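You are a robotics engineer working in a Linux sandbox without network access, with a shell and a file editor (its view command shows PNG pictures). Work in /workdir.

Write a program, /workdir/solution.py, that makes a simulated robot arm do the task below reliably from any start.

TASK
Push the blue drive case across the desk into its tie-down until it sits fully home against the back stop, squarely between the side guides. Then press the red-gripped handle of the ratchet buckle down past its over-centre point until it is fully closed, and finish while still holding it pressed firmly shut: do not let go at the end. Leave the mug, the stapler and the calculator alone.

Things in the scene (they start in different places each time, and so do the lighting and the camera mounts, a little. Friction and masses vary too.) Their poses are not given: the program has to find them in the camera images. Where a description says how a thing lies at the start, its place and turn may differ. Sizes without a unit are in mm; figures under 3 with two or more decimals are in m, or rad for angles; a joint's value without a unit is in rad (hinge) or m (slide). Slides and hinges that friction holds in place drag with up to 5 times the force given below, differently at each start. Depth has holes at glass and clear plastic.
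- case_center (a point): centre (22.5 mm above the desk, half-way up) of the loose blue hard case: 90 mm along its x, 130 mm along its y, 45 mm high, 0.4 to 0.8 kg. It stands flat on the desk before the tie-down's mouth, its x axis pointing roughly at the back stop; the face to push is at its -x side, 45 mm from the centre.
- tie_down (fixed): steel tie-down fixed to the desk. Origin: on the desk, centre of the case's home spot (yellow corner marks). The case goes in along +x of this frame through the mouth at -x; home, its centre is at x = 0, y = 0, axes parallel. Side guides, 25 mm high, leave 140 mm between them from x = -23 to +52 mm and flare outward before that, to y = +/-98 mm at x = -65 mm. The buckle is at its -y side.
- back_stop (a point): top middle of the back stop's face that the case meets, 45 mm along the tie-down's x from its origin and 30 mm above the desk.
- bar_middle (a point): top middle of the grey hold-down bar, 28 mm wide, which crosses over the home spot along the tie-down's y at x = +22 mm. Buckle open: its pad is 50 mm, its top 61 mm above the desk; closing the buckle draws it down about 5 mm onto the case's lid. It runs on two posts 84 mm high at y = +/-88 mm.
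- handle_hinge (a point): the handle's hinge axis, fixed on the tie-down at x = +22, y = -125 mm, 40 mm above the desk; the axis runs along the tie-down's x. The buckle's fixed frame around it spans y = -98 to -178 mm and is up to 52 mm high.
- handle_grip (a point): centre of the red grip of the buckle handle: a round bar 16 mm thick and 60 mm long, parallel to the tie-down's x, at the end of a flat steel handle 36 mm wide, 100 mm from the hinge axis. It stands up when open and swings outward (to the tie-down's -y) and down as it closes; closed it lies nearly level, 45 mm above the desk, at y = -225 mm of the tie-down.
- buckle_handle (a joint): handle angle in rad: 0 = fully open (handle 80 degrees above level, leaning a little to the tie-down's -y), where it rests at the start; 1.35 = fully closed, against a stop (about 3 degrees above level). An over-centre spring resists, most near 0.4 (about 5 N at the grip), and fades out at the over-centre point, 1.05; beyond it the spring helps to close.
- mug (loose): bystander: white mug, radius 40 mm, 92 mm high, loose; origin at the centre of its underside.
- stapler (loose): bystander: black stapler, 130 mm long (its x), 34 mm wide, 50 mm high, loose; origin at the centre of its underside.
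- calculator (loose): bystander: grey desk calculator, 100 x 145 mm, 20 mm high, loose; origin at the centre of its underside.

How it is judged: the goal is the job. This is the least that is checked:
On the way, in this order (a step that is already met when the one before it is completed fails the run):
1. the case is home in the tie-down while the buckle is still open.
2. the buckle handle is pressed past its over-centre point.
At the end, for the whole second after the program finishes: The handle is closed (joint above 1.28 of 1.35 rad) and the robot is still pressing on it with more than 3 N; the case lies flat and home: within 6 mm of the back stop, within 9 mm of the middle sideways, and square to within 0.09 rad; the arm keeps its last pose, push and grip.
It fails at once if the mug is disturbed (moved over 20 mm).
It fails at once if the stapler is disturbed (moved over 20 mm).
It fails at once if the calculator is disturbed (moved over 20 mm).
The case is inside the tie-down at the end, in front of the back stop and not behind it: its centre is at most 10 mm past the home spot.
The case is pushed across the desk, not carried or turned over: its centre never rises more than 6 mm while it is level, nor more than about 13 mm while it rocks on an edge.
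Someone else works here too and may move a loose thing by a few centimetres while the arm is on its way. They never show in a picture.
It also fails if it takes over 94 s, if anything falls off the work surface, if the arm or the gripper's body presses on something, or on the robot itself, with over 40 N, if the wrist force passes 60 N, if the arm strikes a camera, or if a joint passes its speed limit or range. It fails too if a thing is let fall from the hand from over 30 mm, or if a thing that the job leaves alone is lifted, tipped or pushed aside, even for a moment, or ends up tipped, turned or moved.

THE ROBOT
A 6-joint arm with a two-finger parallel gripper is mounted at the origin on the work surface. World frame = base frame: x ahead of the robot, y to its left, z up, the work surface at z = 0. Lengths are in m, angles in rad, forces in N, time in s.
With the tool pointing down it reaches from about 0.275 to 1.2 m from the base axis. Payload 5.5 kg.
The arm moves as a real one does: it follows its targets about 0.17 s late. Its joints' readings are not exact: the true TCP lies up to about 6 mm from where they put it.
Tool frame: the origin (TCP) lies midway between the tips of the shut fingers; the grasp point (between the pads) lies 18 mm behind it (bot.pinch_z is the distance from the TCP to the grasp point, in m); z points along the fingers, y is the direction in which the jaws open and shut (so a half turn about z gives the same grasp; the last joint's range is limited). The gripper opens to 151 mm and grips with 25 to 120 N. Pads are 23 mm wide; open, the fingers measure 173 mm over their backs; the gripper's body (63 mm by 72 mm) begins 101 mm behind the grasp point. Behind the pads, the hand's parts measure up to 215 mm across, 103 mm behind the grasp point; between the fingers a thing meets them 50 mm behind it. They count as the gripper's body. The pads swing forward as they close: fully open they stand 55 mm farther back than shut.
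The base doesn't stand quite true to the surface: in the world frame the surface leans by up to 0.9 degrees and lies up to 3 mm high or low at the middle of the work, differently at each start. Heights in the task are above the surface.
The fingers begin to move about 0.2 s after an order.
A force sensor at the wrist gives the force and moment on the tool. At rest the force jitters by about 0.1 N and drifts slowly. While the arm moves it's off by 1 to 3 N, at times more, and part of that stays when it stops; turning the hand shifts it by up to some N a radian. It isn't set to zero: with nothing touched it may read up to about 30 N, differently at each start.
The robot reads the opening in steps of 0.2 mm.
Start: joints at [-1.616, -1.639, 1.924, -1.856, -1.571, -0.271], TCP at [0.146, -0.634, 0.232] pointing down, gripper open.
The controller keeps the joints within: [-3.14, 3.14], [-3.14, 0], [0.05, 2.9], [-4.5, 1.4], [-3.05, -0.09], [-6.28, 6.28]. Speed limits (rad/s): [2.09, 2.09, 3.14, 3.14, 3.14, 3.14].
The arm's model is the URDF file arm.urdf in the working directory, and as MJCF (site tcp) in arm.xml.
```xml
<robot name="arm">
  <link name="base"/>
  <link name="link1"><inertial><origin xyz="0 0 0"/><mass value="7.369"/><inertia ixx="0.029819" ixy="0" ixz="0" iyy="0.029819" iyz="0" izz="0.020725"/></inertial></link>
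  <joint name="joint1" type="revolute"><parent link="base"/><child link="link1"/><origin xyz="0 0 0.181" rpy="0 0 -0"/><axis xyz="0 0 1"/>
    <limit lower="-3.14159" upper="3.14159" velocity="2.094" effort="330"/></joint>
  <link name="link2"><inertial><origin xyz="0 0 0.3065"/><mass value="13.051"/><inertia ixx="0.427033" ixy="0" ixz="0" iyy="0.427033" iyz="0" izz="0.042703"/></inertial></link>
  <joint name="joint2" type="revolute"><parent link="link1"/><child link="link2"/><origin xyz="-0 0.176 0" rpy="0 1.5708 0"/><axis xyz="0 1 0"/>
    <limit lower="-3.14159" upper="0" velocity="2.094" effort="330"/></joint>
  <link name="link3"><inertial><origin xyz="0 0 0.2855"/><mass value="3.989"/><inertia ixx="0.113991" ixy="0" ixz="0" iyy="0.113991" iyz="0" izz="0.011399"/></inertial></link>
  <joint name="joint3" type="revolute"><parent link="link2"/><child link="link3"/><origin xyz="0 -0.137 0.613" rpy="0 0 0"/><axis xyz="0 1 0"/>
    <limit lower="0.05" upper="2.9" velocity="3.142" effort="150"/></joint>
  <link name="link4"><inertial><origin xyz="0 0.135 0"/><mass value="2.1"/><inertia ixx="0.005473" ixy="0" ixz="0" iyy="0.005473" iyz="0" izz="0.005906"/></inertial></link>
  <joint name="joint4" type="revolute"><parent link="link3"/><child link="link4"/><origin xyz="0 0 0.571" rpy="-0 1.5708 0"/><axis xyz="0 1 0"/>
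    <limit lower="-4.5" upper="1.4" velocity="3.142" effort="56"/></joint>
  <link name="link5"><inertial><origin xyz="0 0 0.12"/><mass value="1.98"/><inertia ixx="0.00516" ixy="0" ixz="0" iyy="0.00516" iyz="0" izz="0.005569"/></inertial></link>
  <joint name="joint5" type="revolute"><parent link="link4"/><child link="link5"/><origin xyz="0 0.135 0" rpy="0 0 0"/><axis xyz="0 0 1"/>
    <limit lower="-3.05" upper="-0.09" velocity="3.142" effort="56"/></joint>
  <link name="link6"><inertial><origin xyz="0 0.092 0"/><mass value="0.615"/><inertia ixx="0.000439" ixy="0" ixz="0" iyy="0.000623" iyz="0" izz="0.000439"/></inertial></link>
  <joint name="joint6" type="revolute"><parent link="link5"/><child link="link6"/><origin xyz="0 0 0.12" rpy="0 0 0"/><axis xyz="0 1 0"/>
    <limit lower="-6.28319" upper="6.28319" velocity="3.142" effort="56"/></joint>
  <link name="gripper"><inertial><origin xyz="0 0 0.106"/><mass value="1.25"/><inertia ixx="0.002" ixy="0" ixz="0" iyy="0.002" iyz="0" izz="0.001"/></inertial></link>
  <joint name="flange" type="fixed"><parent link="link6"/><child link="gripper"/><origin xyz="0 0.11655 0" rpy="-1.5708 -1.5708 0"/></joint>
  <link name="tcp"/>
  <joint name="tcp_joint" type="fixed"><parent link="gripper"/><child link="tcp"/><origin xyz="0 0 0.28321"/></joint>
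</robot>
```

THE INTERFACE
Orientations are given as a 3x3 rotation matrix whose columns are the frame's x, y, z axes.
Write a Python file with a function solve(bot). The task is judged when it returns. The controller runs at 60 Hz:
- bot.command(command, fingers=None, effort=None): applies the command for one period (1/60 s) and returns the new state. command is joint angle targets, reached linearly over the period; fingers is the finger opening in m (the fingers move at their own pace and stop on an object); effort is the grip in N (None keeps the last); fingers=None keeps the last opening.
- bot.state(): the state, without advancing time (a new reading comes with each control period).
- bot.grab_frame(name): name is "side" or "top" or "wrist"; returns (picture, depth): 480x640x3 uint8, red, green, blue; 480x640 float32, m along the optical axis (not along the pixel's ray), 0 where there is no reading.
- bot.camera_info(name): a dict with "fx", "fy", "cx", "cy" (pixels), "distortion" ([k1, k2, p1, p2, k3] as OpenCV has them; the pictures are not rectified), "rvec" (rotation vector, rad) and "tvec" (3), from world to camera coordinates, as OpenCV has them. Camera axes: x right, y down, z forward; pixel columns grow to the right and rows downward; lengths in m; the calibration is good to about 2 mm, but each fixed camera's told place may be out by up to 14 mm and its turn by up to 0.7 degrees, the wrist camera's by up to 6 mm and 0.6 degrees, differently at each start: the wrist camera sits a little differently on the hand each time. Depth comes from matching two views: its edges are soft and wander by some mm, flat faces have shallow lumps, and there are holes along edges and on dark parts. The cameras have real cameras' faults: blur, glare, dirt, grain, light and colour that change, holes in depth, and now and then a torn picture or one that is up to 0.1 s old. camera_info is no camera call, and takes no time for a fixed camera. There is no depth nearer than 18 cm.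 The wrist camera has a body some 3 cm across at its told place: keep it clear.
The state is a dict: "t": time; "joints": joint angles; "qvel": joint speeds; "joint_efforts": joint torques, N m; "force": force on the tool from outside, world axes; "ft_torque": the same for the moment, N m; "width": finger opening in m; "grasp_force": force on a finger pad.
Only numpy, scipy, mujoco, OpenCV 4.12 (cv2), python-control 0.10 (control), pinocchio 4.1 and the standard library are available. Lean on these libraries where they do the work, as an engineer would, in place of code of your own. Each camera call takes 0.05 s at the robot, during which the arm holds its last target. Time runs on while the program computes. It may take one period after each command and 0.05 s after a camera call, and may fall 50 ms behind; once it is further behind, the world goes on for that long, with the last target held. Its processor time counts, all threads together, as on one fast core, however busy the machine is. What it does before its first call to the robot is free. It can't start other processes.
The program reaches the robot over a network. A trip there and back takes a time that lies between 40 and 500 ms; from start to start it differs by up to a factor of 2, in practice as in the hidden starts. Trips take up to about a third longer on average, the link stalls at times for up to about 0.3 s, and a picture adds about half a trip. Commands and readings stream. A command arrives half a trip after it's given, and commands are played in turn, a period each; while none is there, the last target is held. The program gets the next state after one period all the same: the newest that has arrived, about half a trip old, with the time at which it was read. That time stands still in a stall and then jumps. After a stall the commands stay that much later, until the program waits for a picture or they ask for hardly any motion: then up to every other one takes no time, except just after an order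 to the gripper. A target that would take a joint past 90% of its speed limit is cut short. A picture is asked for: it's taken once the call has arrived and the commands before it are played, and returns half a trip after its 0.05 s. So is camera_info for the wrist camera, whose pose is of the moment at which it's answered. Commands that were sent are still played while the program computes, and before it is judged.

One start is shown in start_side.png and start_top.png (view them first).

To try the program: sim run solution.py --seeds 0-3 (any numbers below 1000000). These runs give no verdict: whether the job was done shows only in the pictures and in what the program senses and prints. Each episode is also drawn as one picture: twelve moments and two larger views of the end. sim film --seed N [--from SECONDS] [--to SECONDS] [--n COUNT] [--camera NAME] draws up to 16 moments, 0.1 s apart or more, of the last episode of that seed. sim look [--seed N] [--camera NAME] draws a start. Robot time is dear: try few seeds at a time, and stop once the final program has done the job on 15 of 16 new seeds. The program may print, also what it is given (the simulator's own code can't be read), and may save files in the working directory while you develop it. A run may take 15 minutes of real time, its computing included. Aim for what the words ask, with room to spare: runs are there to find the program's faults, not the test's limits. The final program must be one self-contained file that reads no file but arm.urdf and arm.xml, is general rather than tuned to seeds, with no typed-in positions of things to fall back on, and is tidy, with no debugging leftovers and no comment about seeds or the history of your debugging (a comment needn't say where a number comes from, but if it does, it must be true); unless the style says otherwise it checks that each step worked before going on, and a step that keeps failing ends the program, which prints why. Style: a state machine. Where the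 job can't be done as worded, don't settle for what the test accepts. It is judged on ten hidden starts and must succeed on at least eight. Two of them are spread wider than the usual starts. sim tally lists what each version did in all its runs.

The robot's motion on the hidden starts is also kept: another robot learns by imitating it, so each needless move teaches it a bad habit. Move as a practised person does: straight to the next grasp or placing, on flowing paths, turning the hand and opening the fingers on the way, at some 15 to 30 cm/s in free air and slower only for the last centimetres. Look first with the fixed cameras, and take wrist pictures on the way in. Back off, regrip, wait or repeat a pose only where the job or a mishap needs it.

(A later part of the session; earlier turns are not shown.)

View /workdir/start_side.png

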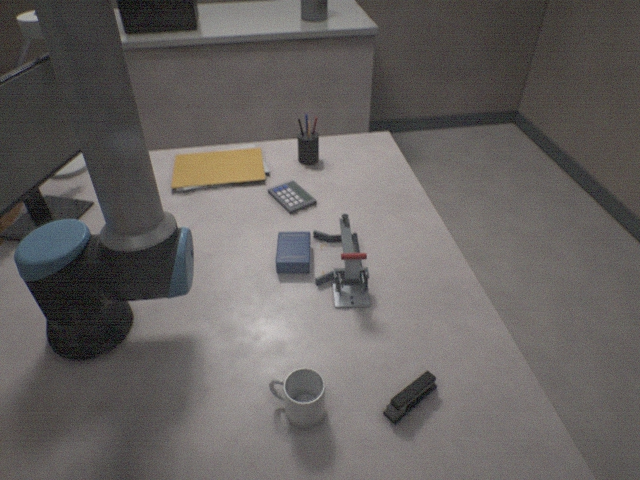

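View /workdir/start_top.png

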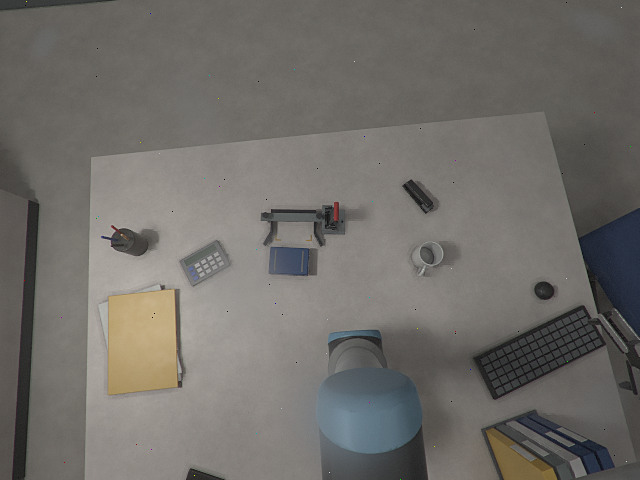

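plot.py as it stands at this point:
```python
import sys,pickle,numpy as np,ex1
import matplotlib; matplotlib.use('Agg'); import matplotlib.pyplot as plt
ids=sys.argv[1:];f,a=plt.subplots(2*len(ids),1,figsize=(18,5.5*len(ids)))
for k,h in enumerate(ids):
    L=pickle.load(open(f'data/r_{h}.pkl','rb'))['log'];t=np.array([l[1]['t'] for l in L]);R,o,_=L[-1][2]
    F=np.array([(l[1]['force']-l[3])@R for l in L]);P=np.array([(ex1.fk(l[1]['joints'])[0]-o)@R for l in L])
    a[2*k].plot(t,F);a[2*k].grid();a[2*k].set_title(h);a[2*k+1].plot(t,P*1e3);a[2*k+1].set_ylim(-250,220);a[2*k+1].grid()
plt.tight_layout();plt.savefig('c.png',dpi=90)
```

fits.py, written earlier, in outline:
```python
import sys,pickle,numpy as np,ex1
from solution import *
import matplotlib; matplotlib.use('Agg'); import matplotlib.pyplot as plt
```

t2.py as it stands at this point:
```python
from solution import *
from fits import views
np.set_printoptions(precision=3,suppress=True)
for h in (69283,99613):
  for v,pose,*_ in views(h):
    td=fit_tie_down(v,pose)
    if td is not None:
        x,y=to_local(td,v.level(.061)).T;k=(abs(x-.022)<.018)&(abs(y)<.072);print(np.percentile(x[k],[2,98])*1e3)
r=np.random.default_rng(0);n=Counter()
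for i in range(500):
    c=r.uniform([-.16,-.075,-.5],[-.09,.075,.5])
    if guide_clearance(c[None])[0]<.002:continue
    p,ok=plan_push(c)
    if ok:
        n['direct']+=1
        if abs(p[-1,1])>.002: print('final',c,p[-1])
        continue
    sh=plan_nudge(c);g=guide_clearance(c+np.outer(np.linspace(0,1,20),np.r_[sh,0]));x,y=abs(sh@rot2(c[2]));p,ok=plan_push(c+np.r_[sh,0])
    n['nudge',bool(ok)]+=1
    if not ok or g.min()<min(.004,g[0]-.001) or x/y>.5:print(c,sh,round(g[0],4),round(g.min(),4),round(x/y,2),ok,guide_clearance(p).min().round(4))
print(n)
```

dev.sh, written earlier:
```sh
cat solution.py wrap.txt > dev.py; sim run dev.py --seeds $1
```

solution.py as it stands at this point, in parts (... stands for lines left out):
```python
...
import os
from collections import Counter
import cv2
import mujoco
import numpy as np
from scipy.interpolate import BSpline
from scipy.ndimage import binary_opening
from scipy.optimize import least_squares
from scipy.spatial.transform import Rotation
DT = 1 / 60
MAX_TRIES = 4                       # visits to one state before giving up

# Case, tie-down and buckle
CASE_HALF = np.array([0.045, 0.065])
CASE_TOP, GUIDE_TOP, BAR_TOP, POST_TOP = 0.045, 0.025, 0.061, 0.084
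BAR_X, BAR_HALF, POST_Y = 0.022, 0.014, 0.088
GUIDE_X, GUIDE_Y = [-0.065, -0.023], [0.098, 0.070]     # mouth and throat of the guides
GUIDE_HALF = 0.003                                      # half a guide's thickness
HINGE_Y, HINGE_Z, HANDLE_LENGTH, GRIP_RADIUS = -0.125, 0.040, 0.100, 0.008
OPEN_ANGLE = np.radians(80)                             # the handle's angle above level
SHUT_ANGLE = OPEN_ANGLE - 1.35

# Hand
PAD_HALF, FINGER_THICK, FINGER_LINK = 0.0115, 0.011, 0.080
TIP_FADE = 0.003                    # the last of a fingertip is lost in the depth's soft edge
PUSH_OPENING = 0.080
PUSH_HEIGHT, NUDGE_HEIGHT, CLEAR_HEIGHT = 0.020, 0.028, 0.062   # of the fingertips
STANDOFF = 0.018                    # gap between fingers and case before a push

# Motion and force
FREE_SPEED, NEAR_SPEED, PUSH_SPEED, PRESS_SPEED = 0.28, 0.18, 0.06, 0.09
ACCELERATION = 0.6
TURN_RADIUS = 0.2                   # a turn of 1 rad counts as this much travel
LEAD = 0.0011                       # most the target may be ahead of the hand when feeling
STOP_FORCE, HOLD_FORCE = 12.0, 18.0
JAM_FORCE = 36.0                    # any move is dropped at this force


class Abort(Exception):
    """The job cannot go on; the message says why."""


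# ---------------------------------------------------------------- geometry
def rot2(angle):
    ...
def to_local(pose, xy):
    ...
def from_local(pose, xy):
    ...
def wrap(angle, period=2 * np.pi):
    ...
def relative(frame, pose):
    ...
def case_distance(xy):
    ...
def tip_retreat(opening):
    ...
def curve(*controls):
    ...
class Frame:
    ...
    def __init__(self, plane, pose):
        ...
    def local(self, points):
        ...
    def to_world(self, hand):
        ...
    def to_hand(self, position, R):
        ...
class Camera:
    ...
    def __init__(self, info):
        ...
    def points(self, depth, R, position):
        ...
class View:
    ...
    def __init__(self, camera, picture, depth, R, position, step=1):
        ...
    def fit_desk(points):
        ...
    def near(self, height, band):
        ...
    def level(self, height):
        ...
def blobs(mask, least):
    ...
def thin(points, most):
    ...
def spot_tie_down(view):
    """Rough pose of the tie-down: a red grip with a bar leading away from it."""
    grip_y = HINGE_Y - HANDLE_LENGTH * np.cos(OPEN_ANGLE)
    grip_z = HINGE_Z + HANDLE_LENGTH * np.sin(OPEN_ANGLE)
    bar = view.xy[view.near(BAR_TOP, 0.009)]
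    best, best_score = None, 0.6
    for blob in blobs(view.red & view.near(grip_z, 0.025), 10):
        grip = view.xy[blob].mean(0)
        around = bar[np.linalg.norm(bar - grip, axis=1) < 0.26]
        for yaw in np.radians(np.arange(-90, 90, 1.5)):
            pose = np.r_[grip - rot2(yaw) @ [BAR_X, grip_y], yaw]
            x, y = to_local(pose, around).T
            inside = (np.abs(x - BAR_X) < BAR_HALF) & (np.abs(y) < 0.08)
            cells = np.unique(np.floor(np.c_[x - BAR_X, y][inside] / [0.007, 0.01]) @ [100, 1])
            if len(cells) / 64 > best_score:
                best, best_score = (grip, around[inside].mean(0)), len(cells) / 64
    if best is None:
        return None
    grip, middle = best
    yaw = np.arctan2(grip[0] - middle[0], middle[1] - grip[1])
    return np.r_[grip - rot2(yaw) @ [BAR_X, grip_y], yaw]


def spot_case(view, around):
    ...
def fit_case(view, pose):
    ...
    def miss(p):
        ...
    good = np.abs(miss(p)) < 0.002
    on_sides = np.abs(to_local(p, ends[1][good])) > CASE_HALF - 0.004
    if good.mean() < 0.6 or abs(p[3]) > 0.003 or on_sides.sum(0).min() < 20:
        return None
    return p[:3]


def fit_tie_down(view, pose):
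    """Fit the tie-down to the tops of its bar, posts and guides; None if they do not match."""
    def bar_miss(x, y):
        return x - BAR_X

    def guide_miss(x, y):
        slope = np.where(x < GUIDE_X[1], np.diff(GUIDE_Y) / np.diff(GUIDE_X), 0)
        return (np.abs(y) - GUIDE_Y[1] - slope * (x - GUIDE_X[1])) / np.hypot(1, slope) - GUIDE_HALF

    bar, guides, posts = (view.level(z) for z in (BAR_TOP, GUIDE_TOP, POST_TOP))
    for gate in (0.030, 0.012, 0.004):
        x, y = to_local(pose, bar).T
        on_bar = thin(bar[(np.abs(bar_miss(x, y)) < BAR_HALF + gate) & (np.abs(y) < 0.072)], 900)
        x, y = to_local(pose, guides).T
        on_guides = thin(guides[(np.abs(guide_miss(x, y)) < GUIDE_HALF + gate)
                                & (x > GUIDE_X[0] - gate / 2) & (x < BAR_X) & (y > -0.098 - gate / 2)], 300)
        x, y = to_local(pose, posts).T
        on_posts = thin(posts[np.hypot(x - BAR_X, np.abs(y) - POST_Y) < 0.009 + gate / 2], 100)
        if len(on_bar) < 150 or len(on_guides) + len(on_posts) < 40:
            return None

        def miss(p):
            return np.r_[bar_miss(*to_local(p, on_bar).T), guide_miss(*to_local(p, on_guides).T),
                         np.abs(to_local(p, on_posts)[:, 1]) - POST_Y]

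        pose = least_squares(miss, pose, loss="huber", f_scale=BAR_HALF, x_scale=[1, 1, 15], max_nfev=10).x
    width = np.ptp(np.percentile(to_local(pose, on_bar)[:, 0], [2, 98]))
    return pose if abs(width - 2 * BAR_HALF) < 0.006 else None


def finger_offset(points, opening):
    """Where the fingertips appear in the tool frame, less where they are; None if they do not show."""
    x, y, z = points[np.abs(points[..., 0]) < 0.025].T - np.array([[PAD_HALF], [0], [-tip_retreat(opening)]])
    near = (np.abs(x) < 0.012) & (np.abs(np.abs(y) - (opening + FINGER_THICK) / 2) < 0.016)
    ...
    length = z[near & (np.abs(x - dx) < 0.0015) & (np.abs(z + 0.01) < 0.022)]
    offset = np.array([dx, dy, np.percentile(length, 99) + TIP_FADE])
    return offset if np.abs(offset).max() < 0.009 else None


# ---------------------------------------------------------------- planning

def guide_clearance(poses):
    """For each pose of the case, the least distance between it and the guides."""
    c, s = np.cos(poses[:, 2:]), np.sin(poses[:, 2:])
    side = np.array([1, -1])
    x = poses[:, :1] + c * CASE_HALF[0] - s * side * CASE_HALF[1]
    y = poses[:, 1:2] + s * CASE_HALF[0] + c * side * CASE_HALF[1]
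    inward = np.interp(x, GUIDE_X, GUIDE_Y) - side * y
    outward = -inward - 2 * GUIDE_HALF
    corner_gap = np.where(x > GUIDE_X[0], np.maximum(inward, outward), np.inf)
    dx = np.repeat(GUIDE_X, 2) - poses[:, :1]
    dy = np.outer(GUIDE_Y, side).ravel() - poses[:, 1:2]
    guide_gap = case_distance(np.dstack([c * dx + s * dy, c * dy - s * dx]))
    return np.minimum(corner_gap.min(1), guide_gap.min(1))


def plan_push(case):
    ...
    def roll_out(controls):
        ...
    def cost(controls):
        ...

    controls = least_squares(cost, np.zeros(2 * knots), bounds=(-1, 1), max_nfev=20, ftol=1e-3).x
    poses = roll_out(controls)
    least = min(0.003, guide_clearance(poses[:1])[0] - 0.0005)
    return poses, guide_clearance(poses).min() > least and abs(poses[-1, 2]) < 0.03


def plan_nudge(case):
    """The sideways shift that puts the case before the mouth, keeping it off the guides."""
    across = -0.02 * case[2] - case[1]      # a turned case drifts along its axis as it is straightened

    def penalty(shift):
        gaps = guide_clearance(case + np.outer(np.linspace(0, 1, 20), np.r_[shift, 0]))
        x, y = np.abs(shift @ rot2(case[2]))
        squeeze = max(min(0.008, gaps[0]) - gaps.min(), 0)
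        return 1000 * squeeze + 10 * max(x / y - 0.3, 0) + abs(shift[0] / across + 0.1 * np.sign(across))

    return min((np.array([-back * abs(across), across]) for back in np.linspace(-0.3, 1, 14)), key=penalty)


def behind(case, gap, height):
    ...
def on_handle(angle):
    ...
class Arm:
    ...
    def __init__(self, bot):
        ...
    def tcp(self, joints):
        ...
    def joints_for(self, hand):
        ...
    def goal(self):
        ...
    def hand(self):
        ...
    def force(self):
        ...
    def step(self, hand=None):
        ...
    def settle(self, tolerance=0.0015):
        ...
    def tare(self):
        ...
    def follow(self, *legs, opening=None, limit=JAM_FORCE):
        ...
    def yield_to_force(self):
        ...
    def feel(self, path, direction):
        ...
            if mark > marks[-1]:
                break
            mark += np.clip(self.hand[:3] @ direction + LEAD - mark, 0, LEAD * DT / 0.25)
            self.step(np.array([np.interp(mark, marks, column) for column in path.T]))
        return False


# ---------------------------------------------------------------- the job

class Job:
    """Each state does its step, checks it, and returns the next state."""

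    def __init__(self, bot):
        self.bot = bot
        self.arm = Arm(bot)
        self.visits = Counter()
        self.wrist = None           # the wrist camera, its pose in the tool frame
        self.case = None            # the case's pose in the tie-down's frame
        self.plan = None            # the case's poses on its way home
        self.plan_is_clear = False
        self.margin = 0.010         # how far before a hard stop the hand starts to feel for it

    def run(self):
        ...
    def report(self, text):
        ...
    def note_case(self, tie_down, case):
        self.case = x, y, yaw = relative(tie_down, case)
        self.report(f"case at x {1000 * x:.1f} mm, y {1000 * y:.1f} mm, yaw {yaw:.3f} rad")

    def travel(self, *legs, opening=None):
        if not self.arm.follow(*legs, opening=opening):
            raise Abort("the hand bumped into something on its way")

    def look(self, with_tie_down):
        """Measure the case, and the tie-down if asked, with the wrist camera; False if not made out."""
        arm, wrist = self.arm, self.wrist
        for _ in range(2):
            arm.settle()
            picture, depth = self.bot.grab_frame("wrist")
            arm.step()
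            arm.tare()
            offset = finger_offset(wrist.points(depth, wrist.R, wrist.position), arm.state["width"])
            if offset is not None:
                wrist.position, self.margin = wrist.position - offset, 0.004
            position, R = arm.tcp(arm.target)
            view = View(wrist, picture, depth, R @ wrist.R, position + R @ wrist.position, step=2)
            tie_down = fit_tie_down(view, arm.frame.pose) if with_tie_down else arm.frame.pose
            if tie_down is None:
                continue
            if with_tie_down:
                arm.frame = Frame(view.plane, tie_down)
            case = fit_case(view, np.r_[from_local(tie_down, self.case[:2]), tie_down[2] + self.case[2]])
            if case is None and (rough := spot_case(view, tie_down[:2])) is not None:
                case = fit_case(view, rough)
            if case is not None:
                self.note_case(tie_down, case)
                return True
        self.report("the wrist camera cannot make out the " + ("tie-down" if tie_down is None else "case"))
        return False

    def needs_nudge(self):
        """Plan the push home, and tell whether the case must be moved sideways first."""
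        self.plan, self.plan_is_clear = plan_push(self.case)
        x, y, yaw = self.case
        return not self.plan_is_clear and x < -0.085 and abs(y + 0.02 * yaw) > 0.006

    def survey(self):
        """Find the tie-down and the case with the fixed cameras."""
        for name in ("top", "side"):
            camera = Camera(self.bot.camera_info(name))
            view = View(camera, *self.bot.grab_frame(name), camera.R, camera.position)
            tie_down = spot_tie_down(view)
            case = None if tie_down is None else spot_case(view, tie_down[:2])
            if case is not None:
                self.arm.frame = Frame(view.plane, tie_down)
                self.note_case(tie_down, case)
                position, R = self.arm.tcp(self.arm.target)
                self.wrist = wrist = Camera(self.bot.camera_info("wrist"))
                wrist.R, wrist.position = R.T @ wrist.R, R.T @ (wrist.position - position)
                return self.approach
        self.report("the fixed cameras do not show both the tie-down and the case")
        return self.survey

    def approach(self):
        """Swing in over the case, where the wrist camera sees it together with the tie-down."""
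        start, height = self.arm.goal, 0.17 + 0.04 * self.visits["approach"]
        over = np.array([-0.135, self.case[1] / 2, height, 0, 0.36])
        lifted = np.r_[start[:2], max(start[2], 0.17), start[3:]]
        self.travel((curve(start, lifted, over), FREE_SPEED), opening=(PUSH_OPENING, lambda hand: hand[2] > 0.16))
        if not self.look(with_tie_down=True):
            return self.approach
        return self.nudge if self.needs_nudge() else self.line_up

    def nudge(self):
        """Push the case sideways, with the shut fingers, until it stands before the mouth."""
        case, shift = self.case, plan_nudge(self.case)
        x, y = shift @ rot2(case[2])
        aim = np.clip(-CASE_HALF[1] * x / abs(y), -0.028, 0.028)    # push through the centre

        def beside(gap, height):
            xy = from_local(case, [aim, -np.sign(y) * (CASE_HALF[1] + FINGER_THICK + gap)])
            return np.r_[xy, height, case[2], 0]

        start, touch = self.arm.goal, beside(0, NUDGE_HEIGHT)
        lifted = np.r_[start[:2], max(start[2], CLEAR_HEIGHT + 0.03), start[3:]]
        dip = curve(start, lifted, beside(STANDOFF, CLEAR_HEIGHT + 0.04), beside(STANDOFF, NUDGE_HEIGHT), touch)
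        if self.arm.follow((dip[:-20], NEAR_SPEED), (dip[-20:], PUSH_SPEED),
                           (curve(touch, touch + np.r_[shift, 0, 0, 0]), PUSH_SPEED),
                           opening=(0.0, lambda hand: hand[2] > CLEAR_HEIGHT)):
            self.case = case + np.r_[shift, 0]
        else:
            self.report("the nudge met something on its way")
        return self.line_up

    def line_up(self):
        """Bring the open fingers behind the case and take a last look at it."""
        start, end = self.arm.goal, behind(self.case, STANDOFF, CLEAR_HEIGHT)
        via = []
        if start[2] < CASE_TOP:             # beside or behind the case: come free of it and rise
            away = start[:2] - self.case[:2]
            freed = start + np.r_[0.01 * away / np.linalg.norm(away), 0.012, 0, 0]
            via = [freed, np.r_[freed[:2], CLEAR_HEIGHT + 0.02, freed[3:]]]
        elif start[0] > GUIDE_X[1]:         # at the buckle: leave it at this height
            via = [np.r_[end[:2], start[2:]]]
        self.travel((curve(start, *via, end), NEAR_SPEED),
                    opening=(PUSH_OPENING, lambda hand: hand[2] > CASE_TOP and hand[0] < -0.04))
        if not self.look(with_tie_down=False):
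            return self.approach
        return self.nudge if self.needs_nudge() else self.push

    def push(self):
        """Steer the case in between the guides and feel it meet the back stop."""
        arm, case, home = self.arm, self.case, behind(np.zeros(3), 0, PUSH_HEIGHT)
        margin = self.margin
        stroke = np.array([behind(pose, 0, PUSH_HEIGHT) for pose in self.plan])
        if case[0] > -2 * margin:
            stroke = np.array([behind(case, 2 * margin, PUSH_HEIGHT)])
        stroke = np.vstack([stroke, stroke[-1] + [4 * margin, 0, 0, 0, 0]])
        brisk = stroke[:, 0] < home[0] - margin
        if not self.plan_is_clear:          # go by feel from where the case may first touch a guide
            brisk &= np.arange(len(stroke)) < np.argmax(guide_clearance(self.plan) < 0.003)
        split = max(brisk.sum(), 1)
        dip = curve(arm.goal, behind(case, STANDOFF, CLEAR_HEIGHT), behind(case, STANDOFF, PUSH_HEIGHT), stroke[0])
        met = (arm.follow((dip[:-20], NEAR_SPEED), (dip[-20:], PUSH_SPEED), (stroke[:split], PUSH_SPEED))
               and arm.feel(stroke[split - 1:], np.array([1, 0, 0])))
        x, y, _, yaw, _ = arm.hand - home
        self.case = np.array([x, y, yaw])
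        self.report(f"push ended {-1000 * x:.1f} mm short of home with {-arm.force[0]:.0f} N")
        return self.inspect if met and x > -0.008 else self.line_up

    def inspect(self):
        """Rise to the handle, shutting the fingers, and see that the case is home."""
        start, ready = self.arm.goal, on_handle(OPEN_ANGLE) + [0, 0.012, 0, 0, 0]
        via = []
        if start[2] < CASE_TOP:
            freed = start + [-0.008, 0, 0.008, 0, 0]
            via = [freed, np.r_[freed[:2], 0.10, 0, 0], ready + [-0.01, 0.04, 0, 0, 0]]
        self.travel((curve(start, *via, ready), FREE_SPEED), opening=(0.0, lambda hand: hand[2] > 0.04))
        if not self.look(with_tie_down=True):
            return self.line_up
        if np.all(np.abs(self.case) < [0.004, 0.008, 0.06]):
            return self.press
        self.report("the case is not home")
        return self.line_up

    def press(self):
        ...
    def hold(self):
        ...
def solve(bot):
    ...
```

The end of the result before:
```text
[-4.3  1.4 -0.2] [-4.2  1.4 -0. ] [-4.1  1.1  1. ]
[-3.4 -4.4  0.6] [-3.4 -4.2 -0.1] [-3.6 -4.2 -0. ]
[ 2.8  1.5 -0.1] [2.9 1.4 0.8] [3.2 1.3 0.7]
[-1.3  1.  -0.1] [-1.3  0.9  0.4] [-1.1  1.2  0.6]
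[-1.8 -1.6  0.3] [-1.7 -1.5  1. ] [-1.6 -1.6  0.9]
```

```bash
cd /workdir; sh dev.sh 8-15 | grep -v drawn
```

```text
seed 8: ran (20.28 s, 0.06 s of it while the program computed)
  peaks (forces smoothed over 0.04 s; joint_speed as a share of its limit): {'wrist_N': 26.08, 'joint_speed': 0.39}
  printed:
      0.0 s  case at x -116.0 mm, y -13.4 mm, yaw -0.039 rad
      4.6 s  case at x -114.0 mm, y -11.0 mm, yaw -0.082 rad
      6.4 s  case at x -113.0 mm, y -11.1 mm, yaw -0.077 rad
     12.1 s  push ended -1.7 mm short of home with 12 N
     13.8 s  case at x 0.6 mm, y 1.0 mm, yaw -0.006 rad
     17.6 s  press ended -0.8 mm above the shut height with 12 N
     18.9 s  holding the handle shut with 21 N
    rec 25590 cam [  91.6   -1.6 -222.1]
seed 9: stopped at 22.27 s: the force at the wrist passed 60 N (22.27 s)
  peaks (forces smoothed over 0.04 s; joint_speed as a share of its limit): {'wrist_N': 67.03, 'joint_speed': 0.35}
  printed:
      0.0 s  case at x -119.6 mm, y 40.1 mm, yaw 0.251 rad
      4.7 s  case at x -117.4 mm, y 41.5 mm, yaw 0.247 rad
      9.2 s  case at x -117.1 mm, y -4.6 mm, yaw 0.249 rad
     12.8 s  push ended 66.8 mm short of home with 12 N
     14.1 s  case at x -66.4 mm, y 2.9 mm, yaw 0.130 rad
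     16.4 s  push ended 63.9 mm short of home with 12 N
     17.7 s  case at x -63.0 mm, y 1.2 mm, yaw 0.112 rad
     19.9 s  push ended 61.0 mm short of home with 12 N
     21.3 s  case at x -60.5 mm, y 0.2 mm, yaw 0.098 rad
    rec 91266 cam [  89.7   -5.8 -223.4]
seed 10: ran (18.83 s, 0.05 s of it while the program computed)
  peaks (forces smoothed over 0.04 s; joint_speed as a share of its limit): {'wrist_N': 22.23, 'joint_speed': 0.3}
  printed:
      0.0 s  case at x -123.5 mm, y -37.4 mm, yaw 0.207 rad
      4.2 s  case at x -122.7 mm, y -36.1 mm, yaw 0.210 rad
      6.0 s  case at x -122.5 mm, y -38.1 mm, yaw 0.199 rad
     11.4 s  push ended -0.3 mm short of home with 12 N
     13.4 s  case at x -0.0 mm, y 2.6 mm, yaw 0.003 rad
     16.9 s  press ended 0.3 mm above the shut height with 12 N
     17.4 s  holding the handle shut with 20 N
    rec 37440 cam [  94.     0.4 -227.1]
seed 11: ran (18.86 s, 0.05 s of it while the program computed)
  peaks (forces smoothed over 0.04 s; joint_speed as a share of its limit): {'wrist_N': 25.02, 'joint_speed': 0.36}
  printed:
      0.0 s  case at x -133.0 mm, y 37.9 mm, yaw -0.198 rad
      4.0 s  case at x -131.1 mm, y 42.6 mm, yaw -0.220 rad
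      5.8 s  case at x -130.3 mm, y 43.4 mm, yaw -0.217 rad
     11.2 s  push ended -1.3 mm short of home with 12 N
     12.9 s  case at x 0.4 mm, y 0.5 mm, yaw -0.003 rad
     16.4 s  press ended 0.0 mm above the shut height with 12 N
     17.5 s  holding the handle shut with 21 N
    rec 39300 cam [  95.4   -5.7 -225. ]
seed 12: ran (23.6 s, 0.11 s of it while the program computed)
  peaks (forces smoothed over 0.04 s; joint_speed as a share of its limit): {'wrist_N': 31.13, 'joint_speed': 0.71}
  printed:
      0.0 s  case at x -126.6 mm, y -24.7 mm, yaw -0.235 rad
      4.8 s  case at x -125.8 mm, y -26.5 mm, yaw -0.232 rad
      9.0 s  case at x -123.6 mm, y 4.3 mm, yaw -0.233 rad
     15.0 s  push ended -3.4 mm short of home with 12 N
     16.8 s  case at x 0.5 mm, y 3.7 mm, yaw -0.003 rad
     20.6 s  press ended -0.9 mm above the shut height with 12 N
     22.2 s  holding the handle shut with 21 N
    rec 109276 cam [  88.    -2.3 -220.7]
seed 13: ran (20.42 s, 0.05 s of it while the program computed)
  peaks (forces smoothed over 0.04 s; joint_speed as a share of its limit): {'wrist_N': 27.51, 'joint_speed': 0.45}
  printed:
      0.0 s  case at x -131.3 mm, y 43.0 mm, yaw -0.292 rad
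      4.4 s  case at x -132.3 mm, y 44.1 mm, yaw -0.296 rad
      6.3 s  case at x -132.5 mm, y 44.4 mm, yaw -0.296 rad
     12.2 s  push ended -0.6 mm short of home with 13 N
     14.1 s  case at x 0.7 mm, y 1.5 mm, yaw -0.003 rad
     17.7 s  press ended -0.7 mm above the shut height with 13 N
     19.0 s  holding the handle shut with 21 N
    rec 78425 cam [  89.4   -6.8 -221.2]
seed 14: ran (19.87 s, 0.05 s of it while the program computed)
  peaks (forces smoothed over 0.04 s; joint_speed as a share of its limit): {'wrist_N': 25.34, 'joint_speed': 0.44}
  printed:
      0.0 s  case at x -121.4 mm, y 3.6 mm, yaw 0.110 rad
      4.3 s  case at x -119.3 mm, y 4.7 mm, yaw 0.131 rad
      6.1 s  case at x -118.8 mm, y 3.0 mm, yaw 0.130 rad
     11.7 s  push ended -1.2 mm short of home with 12 N
     13.5 s  case at x 0.8 mm, y 2.9 mm, yaw -0.005 rad
     17.4 s  press ended -1.7 mm above the shut height with 12 N
     18.5 s  holding the handle shut with 21 N
    rec 48287 cam [  92.5   -4.4 -223.9]
seed 15: ran (22.89 s, 0.07 s of it while the program computed)
  peaks (forces smoothed over 0.04 s; joint_speed as a share of its limit): {'wrist_N': 24.94, 'joint_speed': 0.34}
  printed:
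      0.0 s  case at x -120.9 mm, y -36.6 mm, yaw -0.086 rad
      4.4 s  case at x -120.7 mm, y -35.2 mm, yaw -0.093 rad
      9.0 s  case at x -121.5 mm, y 1.6 mm, yaw -0.095 rad
     15.1 s  push ended -4.0 mm short of home with 12 N
     16.9 s  case at x 0.4 mm, y 3.6 mm, yaw 0.002 rad
     20.9 s  press ended -0.8 mm above the shut height with 13 N
     21.4 s  holding the handle shut with 22 N
    rec 58902 cam [  89.4    2.2 -220.2]
8 run
```

```bash
cd /workdir; python plot.py 91266 109276; python - <<'E'
from solution import *
np.set_printoptions(precision=4,suppress=True)
for c in ([-.1171,-.0046,.249],[-.0664,.0029,.13]):
    p,ok=plan_push(np.array(c));print(ok);print(np.c_[p,guide_clearance(p)][::4])
E
sim film --seed 9 --from 9.5 --to 22.2 --n 12 --camera wrist
```

View /workdir/c.png

```text
False
[[-0.1171 -0.0046  0.249   0.0365]
 [-0.1093 -0.0024  0.2233  0.0309]
 [-0.1015 -0.0006  0.1993  0.026 ]
 [-0.0937  0.001   0.1777  0.0211]
 [-0.0859  0.0022  0.16    0.0157]
 [-0.0781  0.0031  0.1458  0.0094]
 [-0.0703  0.0038  0.1341  0.0033]
 [-0.0625  0.0042  0.1257 -0.0024]
 [-0.0546  0.0042  0.1247 -0.0036]
 [-0.0468  0.0039  0.1271 -0.0025]
 [-0.039   0.0045  0.1081 -0.002 ]
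 [-0.0312  0.0058  0.0681 -0.0023]
 [-0.0234  0.0067  0.0425 -0.0025]
 [-0.0156  0.0071  0.0378 -0.0023]
 [-0.0078  0.0074  0.0378 -0.002 ]
 [-0.      0.0077  0.0378 -0.0018]]
False
[[-0.0664  0.0029  0.13    0.0016]
 [-0.062   0.0017  0.1066 -0.0004]
 [-0.0575  0.0004  0.0832  0.0011]
 [-0.0531 -0.0007  0.0586  0.0031]
 [-0.0487 -0.0008  0.0305  0.0045]
 [-0.0443 -0.0003  0.0041  0.0048]
 [-0.0398 -0.     -0.0041  0.0048]
 [-0.0354 -0.      0.0023  0.0049]
 [-0.031  -0.      0.0048  0.0048]
 [-0.0266 -0.      0.0024  0.0049]
 [-0.0221 -0.0001  0.0006  0.0049]
 [-0.0177 -0.      0.0002  0.005 ]
 [-0.0133  0.      0.      0.005 ]
 [-0.0089  0.      0.      0.005 ]
 [-0.0044  0.      0.      0.005 ]
 [-0.      0.      0.      0.005 ]]
picture: /workdir/pics/part_0_9.png
```

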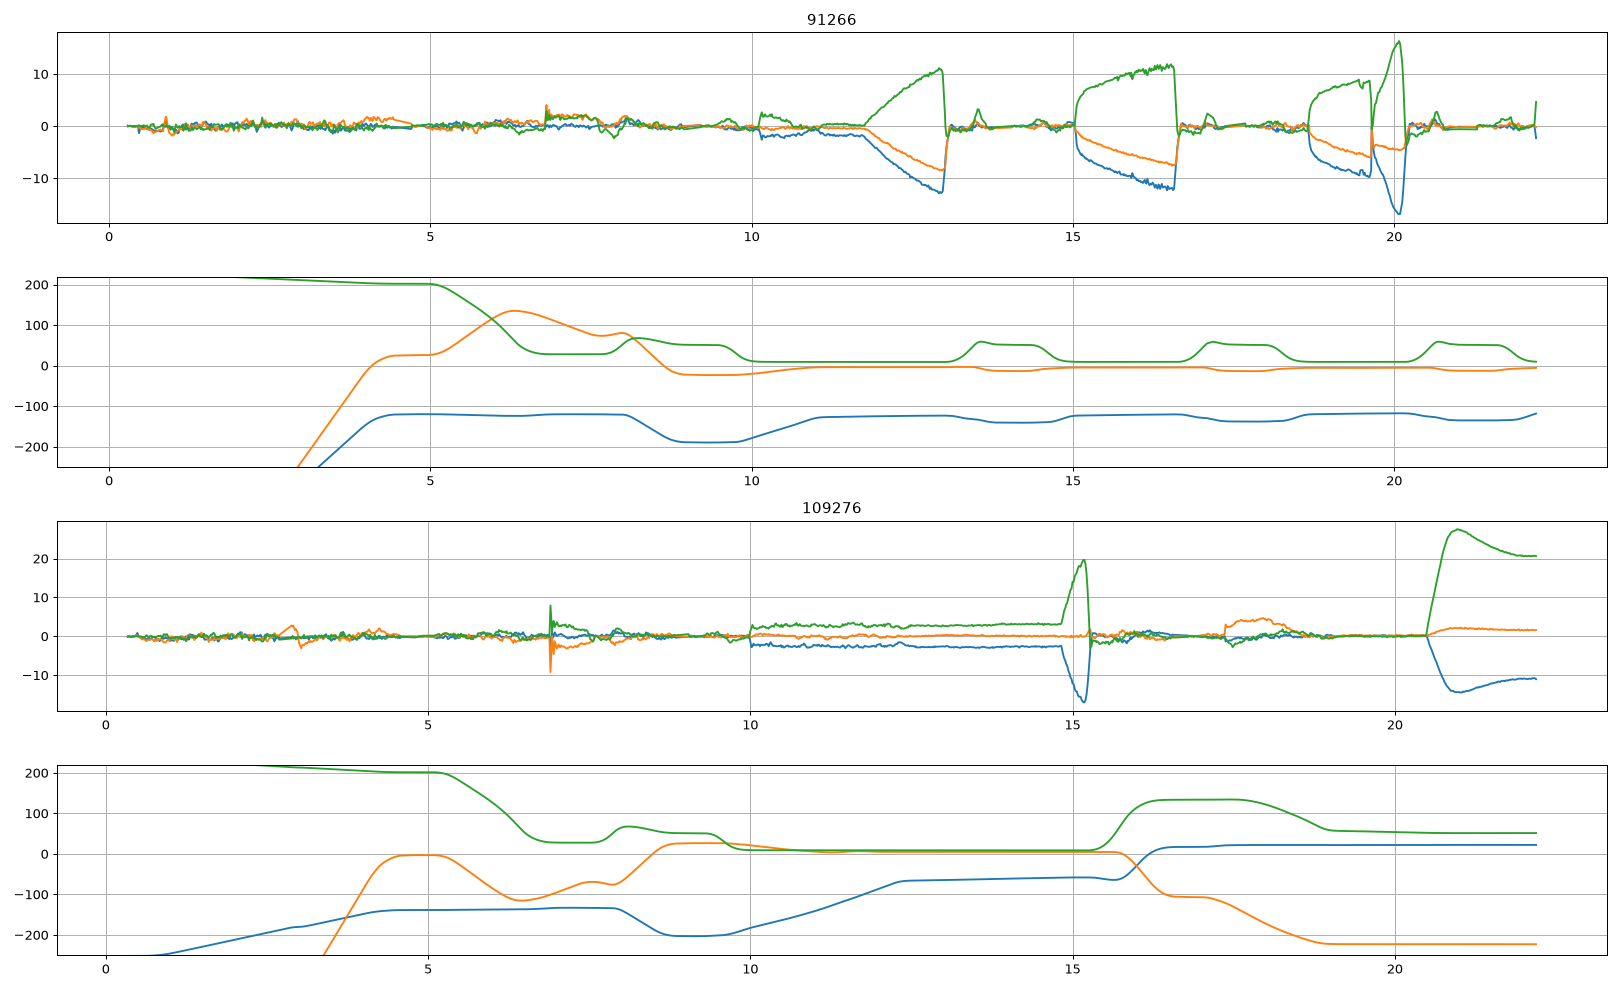

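```bash
cd /workdir; cat > t5.py <<'E'
import glob
from solution import *
from fits import views
import matplotlib; matplotlib.use('Agg'); import matplotlib.pyplot as plt
A=[]
for f in glob.glob('data/r_*.pkl'):
    v,pose,*_=next(views(f[7:-4]));td=fit_tie_down(v,pose);Q=to_local(td,v.level(.025))*1e3;Q=Q[(Q[:,0]>-80)&(Q[:,0]<10)&(abs(Q[:,1])<110)&(abs(Q[:,1])>60)];A.append(Q)
    x,y=to_local(td,v.level(.061)).T;k=(abs(x-.022)<.018)&(abs(y)<.072);print(len(Q),np.percentile(x[k],[2,98])*1e3)
Q=np.vstack(A);plt.figure(figsize=(12,6));plt.plot(Q[:,0],abs(Q[:,1]),'.',ms=2);plt.plot([-65,-23,10],[98,70,70],'k');plt.gca().set_aspect(1);plt.grid();plt.savefig('c.png')
for x in range(-65,10,6):print(x,np.median(abs(Q[abs(Q[:,0]-x)<1,1])))
E
python t5.py
```

View /workdir/c.png

```text
308 [ 9.4221 35.6152]
377 [ 9.4668 35.8092]
330 [ 9.4008 35.4361]
329 [ 9.4972 35.5298]
324 [ 9.6153 35.6532]
307 [ 9.6468 35.0712]
338 [ 9.3232 35.7364]
311 [ 9.4967 35.4921]
337 [ 9.6164 35.0103]
332 [ 9.4356 35.4088]
328 [ 9.5074 35.1801]
348 [ 9.6821 35.3029]
345 [ 9.8676 35.4602]
334 [ 9.4544 34.8634]
320 [ 9.312  35.3566]
320 [ 9.4906 35.3836]
-65 94.32610756202081
-59 93.91087773353375
-53 90.6260452691961
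-47 87.49934219471126
-41 83.9289781538613
-35 80.7224402089179
-29 77.25686496393598
-23 74.51335291932011
-17 73.28509796747966
-11 73.14271734083798
-5 73.33321208387041
1 73.20969568000847
7 73.31583869843409
```

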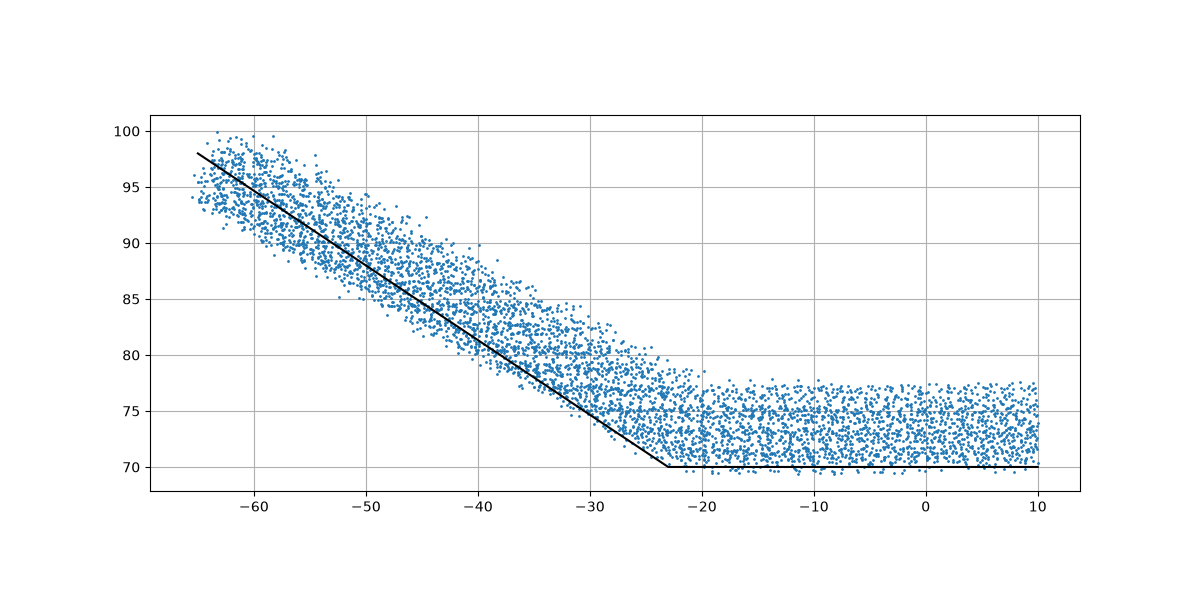

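```bash
cd /workdir; python - <<'E'
s=open('solution.py').read()
def between(a,b,new):
    global s
    i=s.index(a); j=s.index(b,i); s=s[:i]+new+s[j:]
def rep(a,b):
    global s
    assert s.count(a)==1,a; s=s.replace(a,b)
between("GUIDE_X, GUIDE_Y =","HINGE_Y,","""GUIDE_X, GUIDE_Y = [-0.067, -0.024], [0.0945, 0.070]    # a guide's inner face at mouth and throat
GUIDE_HALF = 0.0036                                     # half a guide's thickness
""")
rep("0.020, 0.028, 0.062   # of","0.020, 0.028, 0.090   # of")
rep("STANDOFF = 0.018                    # gap between fingers and case before a push\n","""STANDOFF = 0.018                    # gap between fingers and case before a push
GUIDE_GAP = 0.003                   # nearer to a guide than this, the case is pushed by feel
""")
between("def fit_tie_down","    bar, guides, posts =",'''def guide_miss(x, y):
    """Distance from points in the tie-down's frame to the middle of the nearer guide."""
    slope = np.where(x < GUIDE_X[1], np.diff(GUIDE_Y) / np.diff(GUIDE_X), 0)
    return (np.abs(y) - GUIDE_Y[1] - slope * (x - GUIDE_X[1])) / np.hypot(1, slope) - GUIDE_HALF


def fit_mouth(view, pose):
    """Shift a well-known pose of the tie-down onto its two flares, if both show."""
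    points = view.level(GUIDE_TOP)
    x, y = to_local(pose, points).T
    on_flare = (np.abs(guide_miss(x, y)) < GUIDE_HALF + 0.006) & (x > GUIDE_X[0]) & (x < GUIDE_X[1])
    left, right = points[on_flare & (y > 0)], points[on_flare & (y < 0)]
    if min(len(left), len(right)) < 40:
        return pose

    def miss(xy):
        return [np.median(guide_miss(*to_local(np.r_[xy, pose[2]], side).T)) for side in (left, right)]

    return np.r_[least_squares(miss, pose[:2], max_nfev=10).x, pose[2]]


def fit_tie_down(view, pose):
    """Fit the tie-down to the tops of its bar, posts and guides; None if they do not match."""
''')
rep("bar_miss(x, y)) <","x - BAR_X) <"); rep("bar_miss(*to_local(p, on_bar).T)","to_local(p, on_bar)[:, 0] - BAR_X")
rep("abs(width - 2 * BAR_HALF) < 0.006","abs(width - 0.92 * 2 * BAR_HALF) < 0.004")
between("def guide_clearance","def plan_nudge",'''def front_corners(poses):
    """x of the case's two front corners, and how far out to its own side each one is."""
    c, s, side = np.cos(poses[:, 2:]), np.sin(poses[:, 2:]), np.array([1, -1])
    return (poses[:, :1] + c * CASE_HALF[0] - side * s * CASE_HALF[1],
            side * (poses[:, 1:2] + s * CASE_HALF[0]) + c * CASE_HALF[1])


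def guide_clearance(poses):
    """For each pose of the case, the least distance between it and the guides."""
    x, out = front_corners(poses)
    inward = np.interp(x, GUIDE_X, GUIDE_Y) - out
    corner_gap = np.where(x > GUIDE_X[0], np.maximum(inward, -inward - 2 * GUIDE_HALF), np.inf)
    ends = np.array([[x, side * y] for x, y in zip(GUIDE_X, GUIDE_Y) for side in (1, -1)])
    end_gap = np.array([case_distance(to_local(pose, ends)) for pose in poses])
    return np.minimum(corner_gap.min(1), end_gap.min(1))


def plan_push(case):
    """Poses along which two fingers can steer the case home, square before it passes the throat.

    The case moves as one with the hand while the push leans less than friction allows
    and its line of action stays between the fingers.  Those two are the bounded controls.
    """
    lean_limit, offset_limit, gyration = 0.4, 0.034, 0.055
    steps, knots = 100, 6
    step = max(-case[0], 0.002) / steps
    x = case[0] + step * np.arange(steps + 1)
    spread = np.array([np.interp(np.linspace(0, 1, steps), np.linspace(0, 0.85, knots + 1), row)
                       for row in np.eye(knots + 1)[:knots]]).T
    inside = np.interp(x, [-0.075, -0.055], [0, 1])

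    def roll_out(controls):
        lean, offset = spread @ controls[:knots] * lean_limit, spread @ controls[knots:] * offset_limit
        turn = -(offset + CASE_HALF[0] * lean) / gyration ** 2 * step
        yaw = case[2] + np.cumsum(turn)
        y = case[1] + np.cumsum(np.tan(yaw - turn / 2 + np.arctan(lean)) * step)
        return np.c_[x, np.r_[case[1], y], np.r_[case[2], yaw]]

    def cost(controls):
        poses = roll_out(controls)
        corner_x, out = front_corners(poses)
        funnel = np.interp(corner_x, [GUIDE_X[0] - 0.02, *GUIDE_X], [0.13, GUIDE_Y[0] - 0.01, GUIDE_Y[1] - 0.005])
        return np.r_[300 * np.maximum(out - funnel, 0).ravel(),
                     200 * inside * poses[:, 1], 15 * inside * poses[:, 2], 0.5 * controls]

    return roll_out(least_squares(cost, np.zeros(2 * knots), bounds=(-1, 1), max_nfev=20, ftol=1e-3).x)


''')
between("    def feel(","\n\n# ---------------------------------------------------------------- the job",'''    def feel(self, path, direction, give=0.0):
        """Edge along a path until something stops the hand; False if nothing does, or if it jams.

        The arm is stiff and its readings are late, so the target is never more than LEAD
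        ahead of the measured pose.  That bounds the force however late they are.
        The hand gives way to a sideways force at `give` m/s per N.
        """
        marks = path[:, :3] @ direction
        mark, aside = marks[0], np.zeros(5)
        for _ in range(round((5 + (marks[-1] - mark) / 0.002) / DT)):
            force = self.force
            load = -force @ direction / STOP_FORCE
            if load > 1:
                return True
            if np.linalg.norm(force) > JAM_FORCE:
                self.yield_to_force()
                break
            if mark > marks[-1]:
                break
            sideways = force[1] - np.clip(force[1], -1.5, 1.5)
            aside[1] += give * sideways * DT
            speed = FEEL_SPEED * min(1.4 - load, 1) / (1 + abs(sideways) * (give > 0))
            mark += np.clip(self.hand[:3] @ direction + LEAD - mark, 0, speed * DT)
            self.step(np.array([np.interp(mark, marks, column) for column in path.T]) + aside)
        return False
''')
rep("PRESS_SPEED = 0.28, 0.18, 0.06, 0.09","PRESS_SPEED, FEEL_SPEED = 0.28, 0.18, 0.06, 0.09, 0.0045")
rep("JAM_FORCE = 36.0                    # any move is dropped at this force\n","SNAG_FORCE, JAM_FORCE = 18.0, 36.0  # a brisk push, and any other move, is dropped at this force\n")
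rep("        self.plan_is_clear = False\n","")
rep('''def look(self, with_tie_down):
        """Measure the case, and the tie-down if asked, with the wrist camera; False if not made out."""''','''def look(self, fit_frame):
        """Measure the tie-down and the case in one wrist picture; False if they are not made out."""''')
rep("fit_tie_down(view, arm.frame.pose) if with_tie_down else arm.frame.pose","fit_frame(view, arm.frame.pose)")
rep("            if with_tie_down:\n                arm.frame","            arm.frame")
s=s.replace("with_tie_down=True","fit_tie_down").replace("with_tie_down=False","fit_mouth")
between("        self.plan, self.plan_is_clear","    def survey",'''        self.plan = plan_push(self.case)
        x, y, yaw = self.case
        return guide_clearance(self.plan).min() < GUIDE_GAP and x < -0.085 and abs(y + 0.02 * yaw) > 0.006

    def lookout(self, upright_x, shift, y, z, tilt):
        """A pose that sees as far ahead as an upright hand at upright_x, `shift` further back per rad of tilt.

        The tilt is cut where it would bring the wrist too near the base.
        """
        room = np.linalg.norm(self.arm.frame.to_world(np.array([upright_x, y, z, 0, 0]))[0][:2]) - MIN_REACH
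        tilt = np.clip(room / (shift + WRIST_LENGTH), 0, tilt)
        return np.array([upright_x - shift * tilt, y, z, 0, tilt])

''')
rep("TIP_FADE =","WRIST_LENGTH, MIN_REACH = 0.40, 0.275   # TCP to wrist; least distance from wrist to base axis\nTIP_FADE =")
rep("np.array([-0.135, self.case[1] / 2, height, 0, 0.36])","self.lookout(-0.06, 0.21, self.case[1] / 2, height, 0.36)")
rep("        lifted = np.r_[start[:2], max(start[2], CLEAR_HEIGHT + 0.03), start[3:]]\n        dip = curve(start, lifted, beside(STANDOFF, CLEAR_HEIGHT + 0.04),","        dip = curve(start, beside(STANDOFF, CLEAR_HEIGHT),")
rep("hand[2] > CLEAR_HEIGHT)","hand[2] > CASE_TOP + 0.02)")
between('        """Bring the open fingers behind',"        via = []",'''        """Bring the open fingers over the case's rear edge for a close look at it and the mouth."""
        start, rear = self.arm.goal, behind(self.case, 0, CLEAR_HEIGHT + 0.01)
        end = self.lookout(-0.145, 0.11, rear[1], rear[2], 0.3)
        end[0], end[3] = max(end[0], rear[0]), rear[3] / 3
''')
rep("CLEAR_HEIGHT + 0.02, freed","CLEAR_HEIGHT, freed")
between("        margin = self.margin\n","        x, y, _, yaw, _",'''        stroke = np.array([behind(case, self.margin, PUSH_HEIGHT), *(behind(p, 0, PUSH_HEIGHT) for p in self.plan)])
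        may_touch = np.r_[stroke[1:, 0][guide_clearance(self.plan) < GUIDE_GAP], home[0]].min()
        split = max(np.sum(stroke[:, 0] < may_touch - self.margin), 1)
        stroke = np.vstack([stroke, stroke[-1] + [0.012, 0, 0, 0, 0]])
        dip = curve(arm.goal, behind(case, STANDOFF, CLEAR_HEIGHT), behind(case, STANDOFF, PUSH_HEIGHT), stroke[0])
        met = (arm.follow((dip[:-20], NEAR_SPEED), (dip[-20:], PUSH_SPEED), (stroke[:split], PUSH_SPEED),
                          limit=SNAG_FORCE)
               and arm.feel(stroke[split - 1:], np.array([1, 0, 0]), give=3e-4))
''')
open('solution.py','w').write(s)
E
cat > t2.py <<'E'
from solution import *
import time
np.set_printoptions(precision=3,suppress=True)
for x in(-.11,-.125,-.14):
  print(x)
  for yaw in(-.5,-.4,-.3,-.2,-.1,0):
    t=time.time();g=[guide_clearance(plan_push(np.array([x,y/1e3,yaw]))).min()*1e3 for y in range(-50,61,5)];print(f'{yaw:5}',''.join(str(int(round(a))) if a>0 else '.' for a in g),round((time.time()-t)/23,3))
r=np.random.default_rng(0);n=Counter()
for i in range(700):
    c=r.uniform([-.16,-.075,-.5],[-.10,.075,.5])
    if guide_clearance(c[None])[0]<.003:continue
    p=plan_push(c)
    if guide_clearance(p).min()>.003:
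        n['direct']+=1
        if abs(p[-1,1])>.001 or abs(p[-1,2])>.01: print('final',c,p[-1])
        continue
    sh=plan_nudge(c);g=guide_clearance(c+np.outer(np.linspace(0,1,20),np.r_[sh,0]));x,y=abs(sh@rot2(c[2]));p=plan_push(c+np.r_[sh,0]);ok=guide_clearance(p).min()>.003
    n['nudge',bool(ok)]+=1
    if not ok or g.min()<min(.004,g[0]-.001) or x/y>.5:print(c,sh,round(g[0],4),round(g.min(),4),round(x/y,2),ok,guide_clearance(p).min().round(4))
print(n)
E
OMP_NUM_THREADS=1 python t2.py
```

```text
-0.11
 -0.5 ...........13555553.... 0.03
 -0.4 ..........34555554..... 0.027
 -0.3 ........145555555...... 0.028
 -0.2 .......2455555552...... 0.027
 -0.1 ......3455555555....... 0.024
    0 .....25555555552....... 0.024
-0.125
 -0.5 ..........24555555552.. 0.03
 -0.4 ........145555555552... 0.028
 -0.3 .......345555555553.... 0.028
 -0.2 .....04555555555551.... 0.027
 -0.1 ....15555555555553..... 0.026
    0 ...155555555555551..... 0.025
-0.14
 -0.5 .........34555555555551 0.032
 -0.4 .......245555555555553. 0.028
 -0.3 .....14555555555555541. 0.026
 -0.2 ....35555555555555552.. 0.026
 -0.1 ..045555555555555553... 0.027
    0 ..45555555555555554.... 0.024
[-0.118  0.048  0.482] [ 0.012 -0.058] 0.0215 0.0215 0.29 False 0.0028
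[-0.103  0.032  0.412] [ 0.008 -0.041] 0.0125 0.0125 0.22 False 0.0023
[-0.106 -0.041 -0.467] [0.01 0.05] 0.0141 0.0141 0.28 False 0.0012
[-0.102 -0.05  -0.412] [0.012 0.059] 0.0051 0.0051 0.22 False 0.0014
[-0.101 -0.038 -0.459] [0.009 0.047] 0.0101 0.0101 0.27 False 0.0001
[-0.104  0.052  0.471] [ 0.012 -0.062] 0.0076 0.0076 0.28 False -0.0
[-0.108 -0.06  -0.461] [0.014 0.069] 0.0068 0.0068 0.27 False 0.0008
Counter({'direct': 311, ('nudge', True): 268, ('nudge', False): 7})
```

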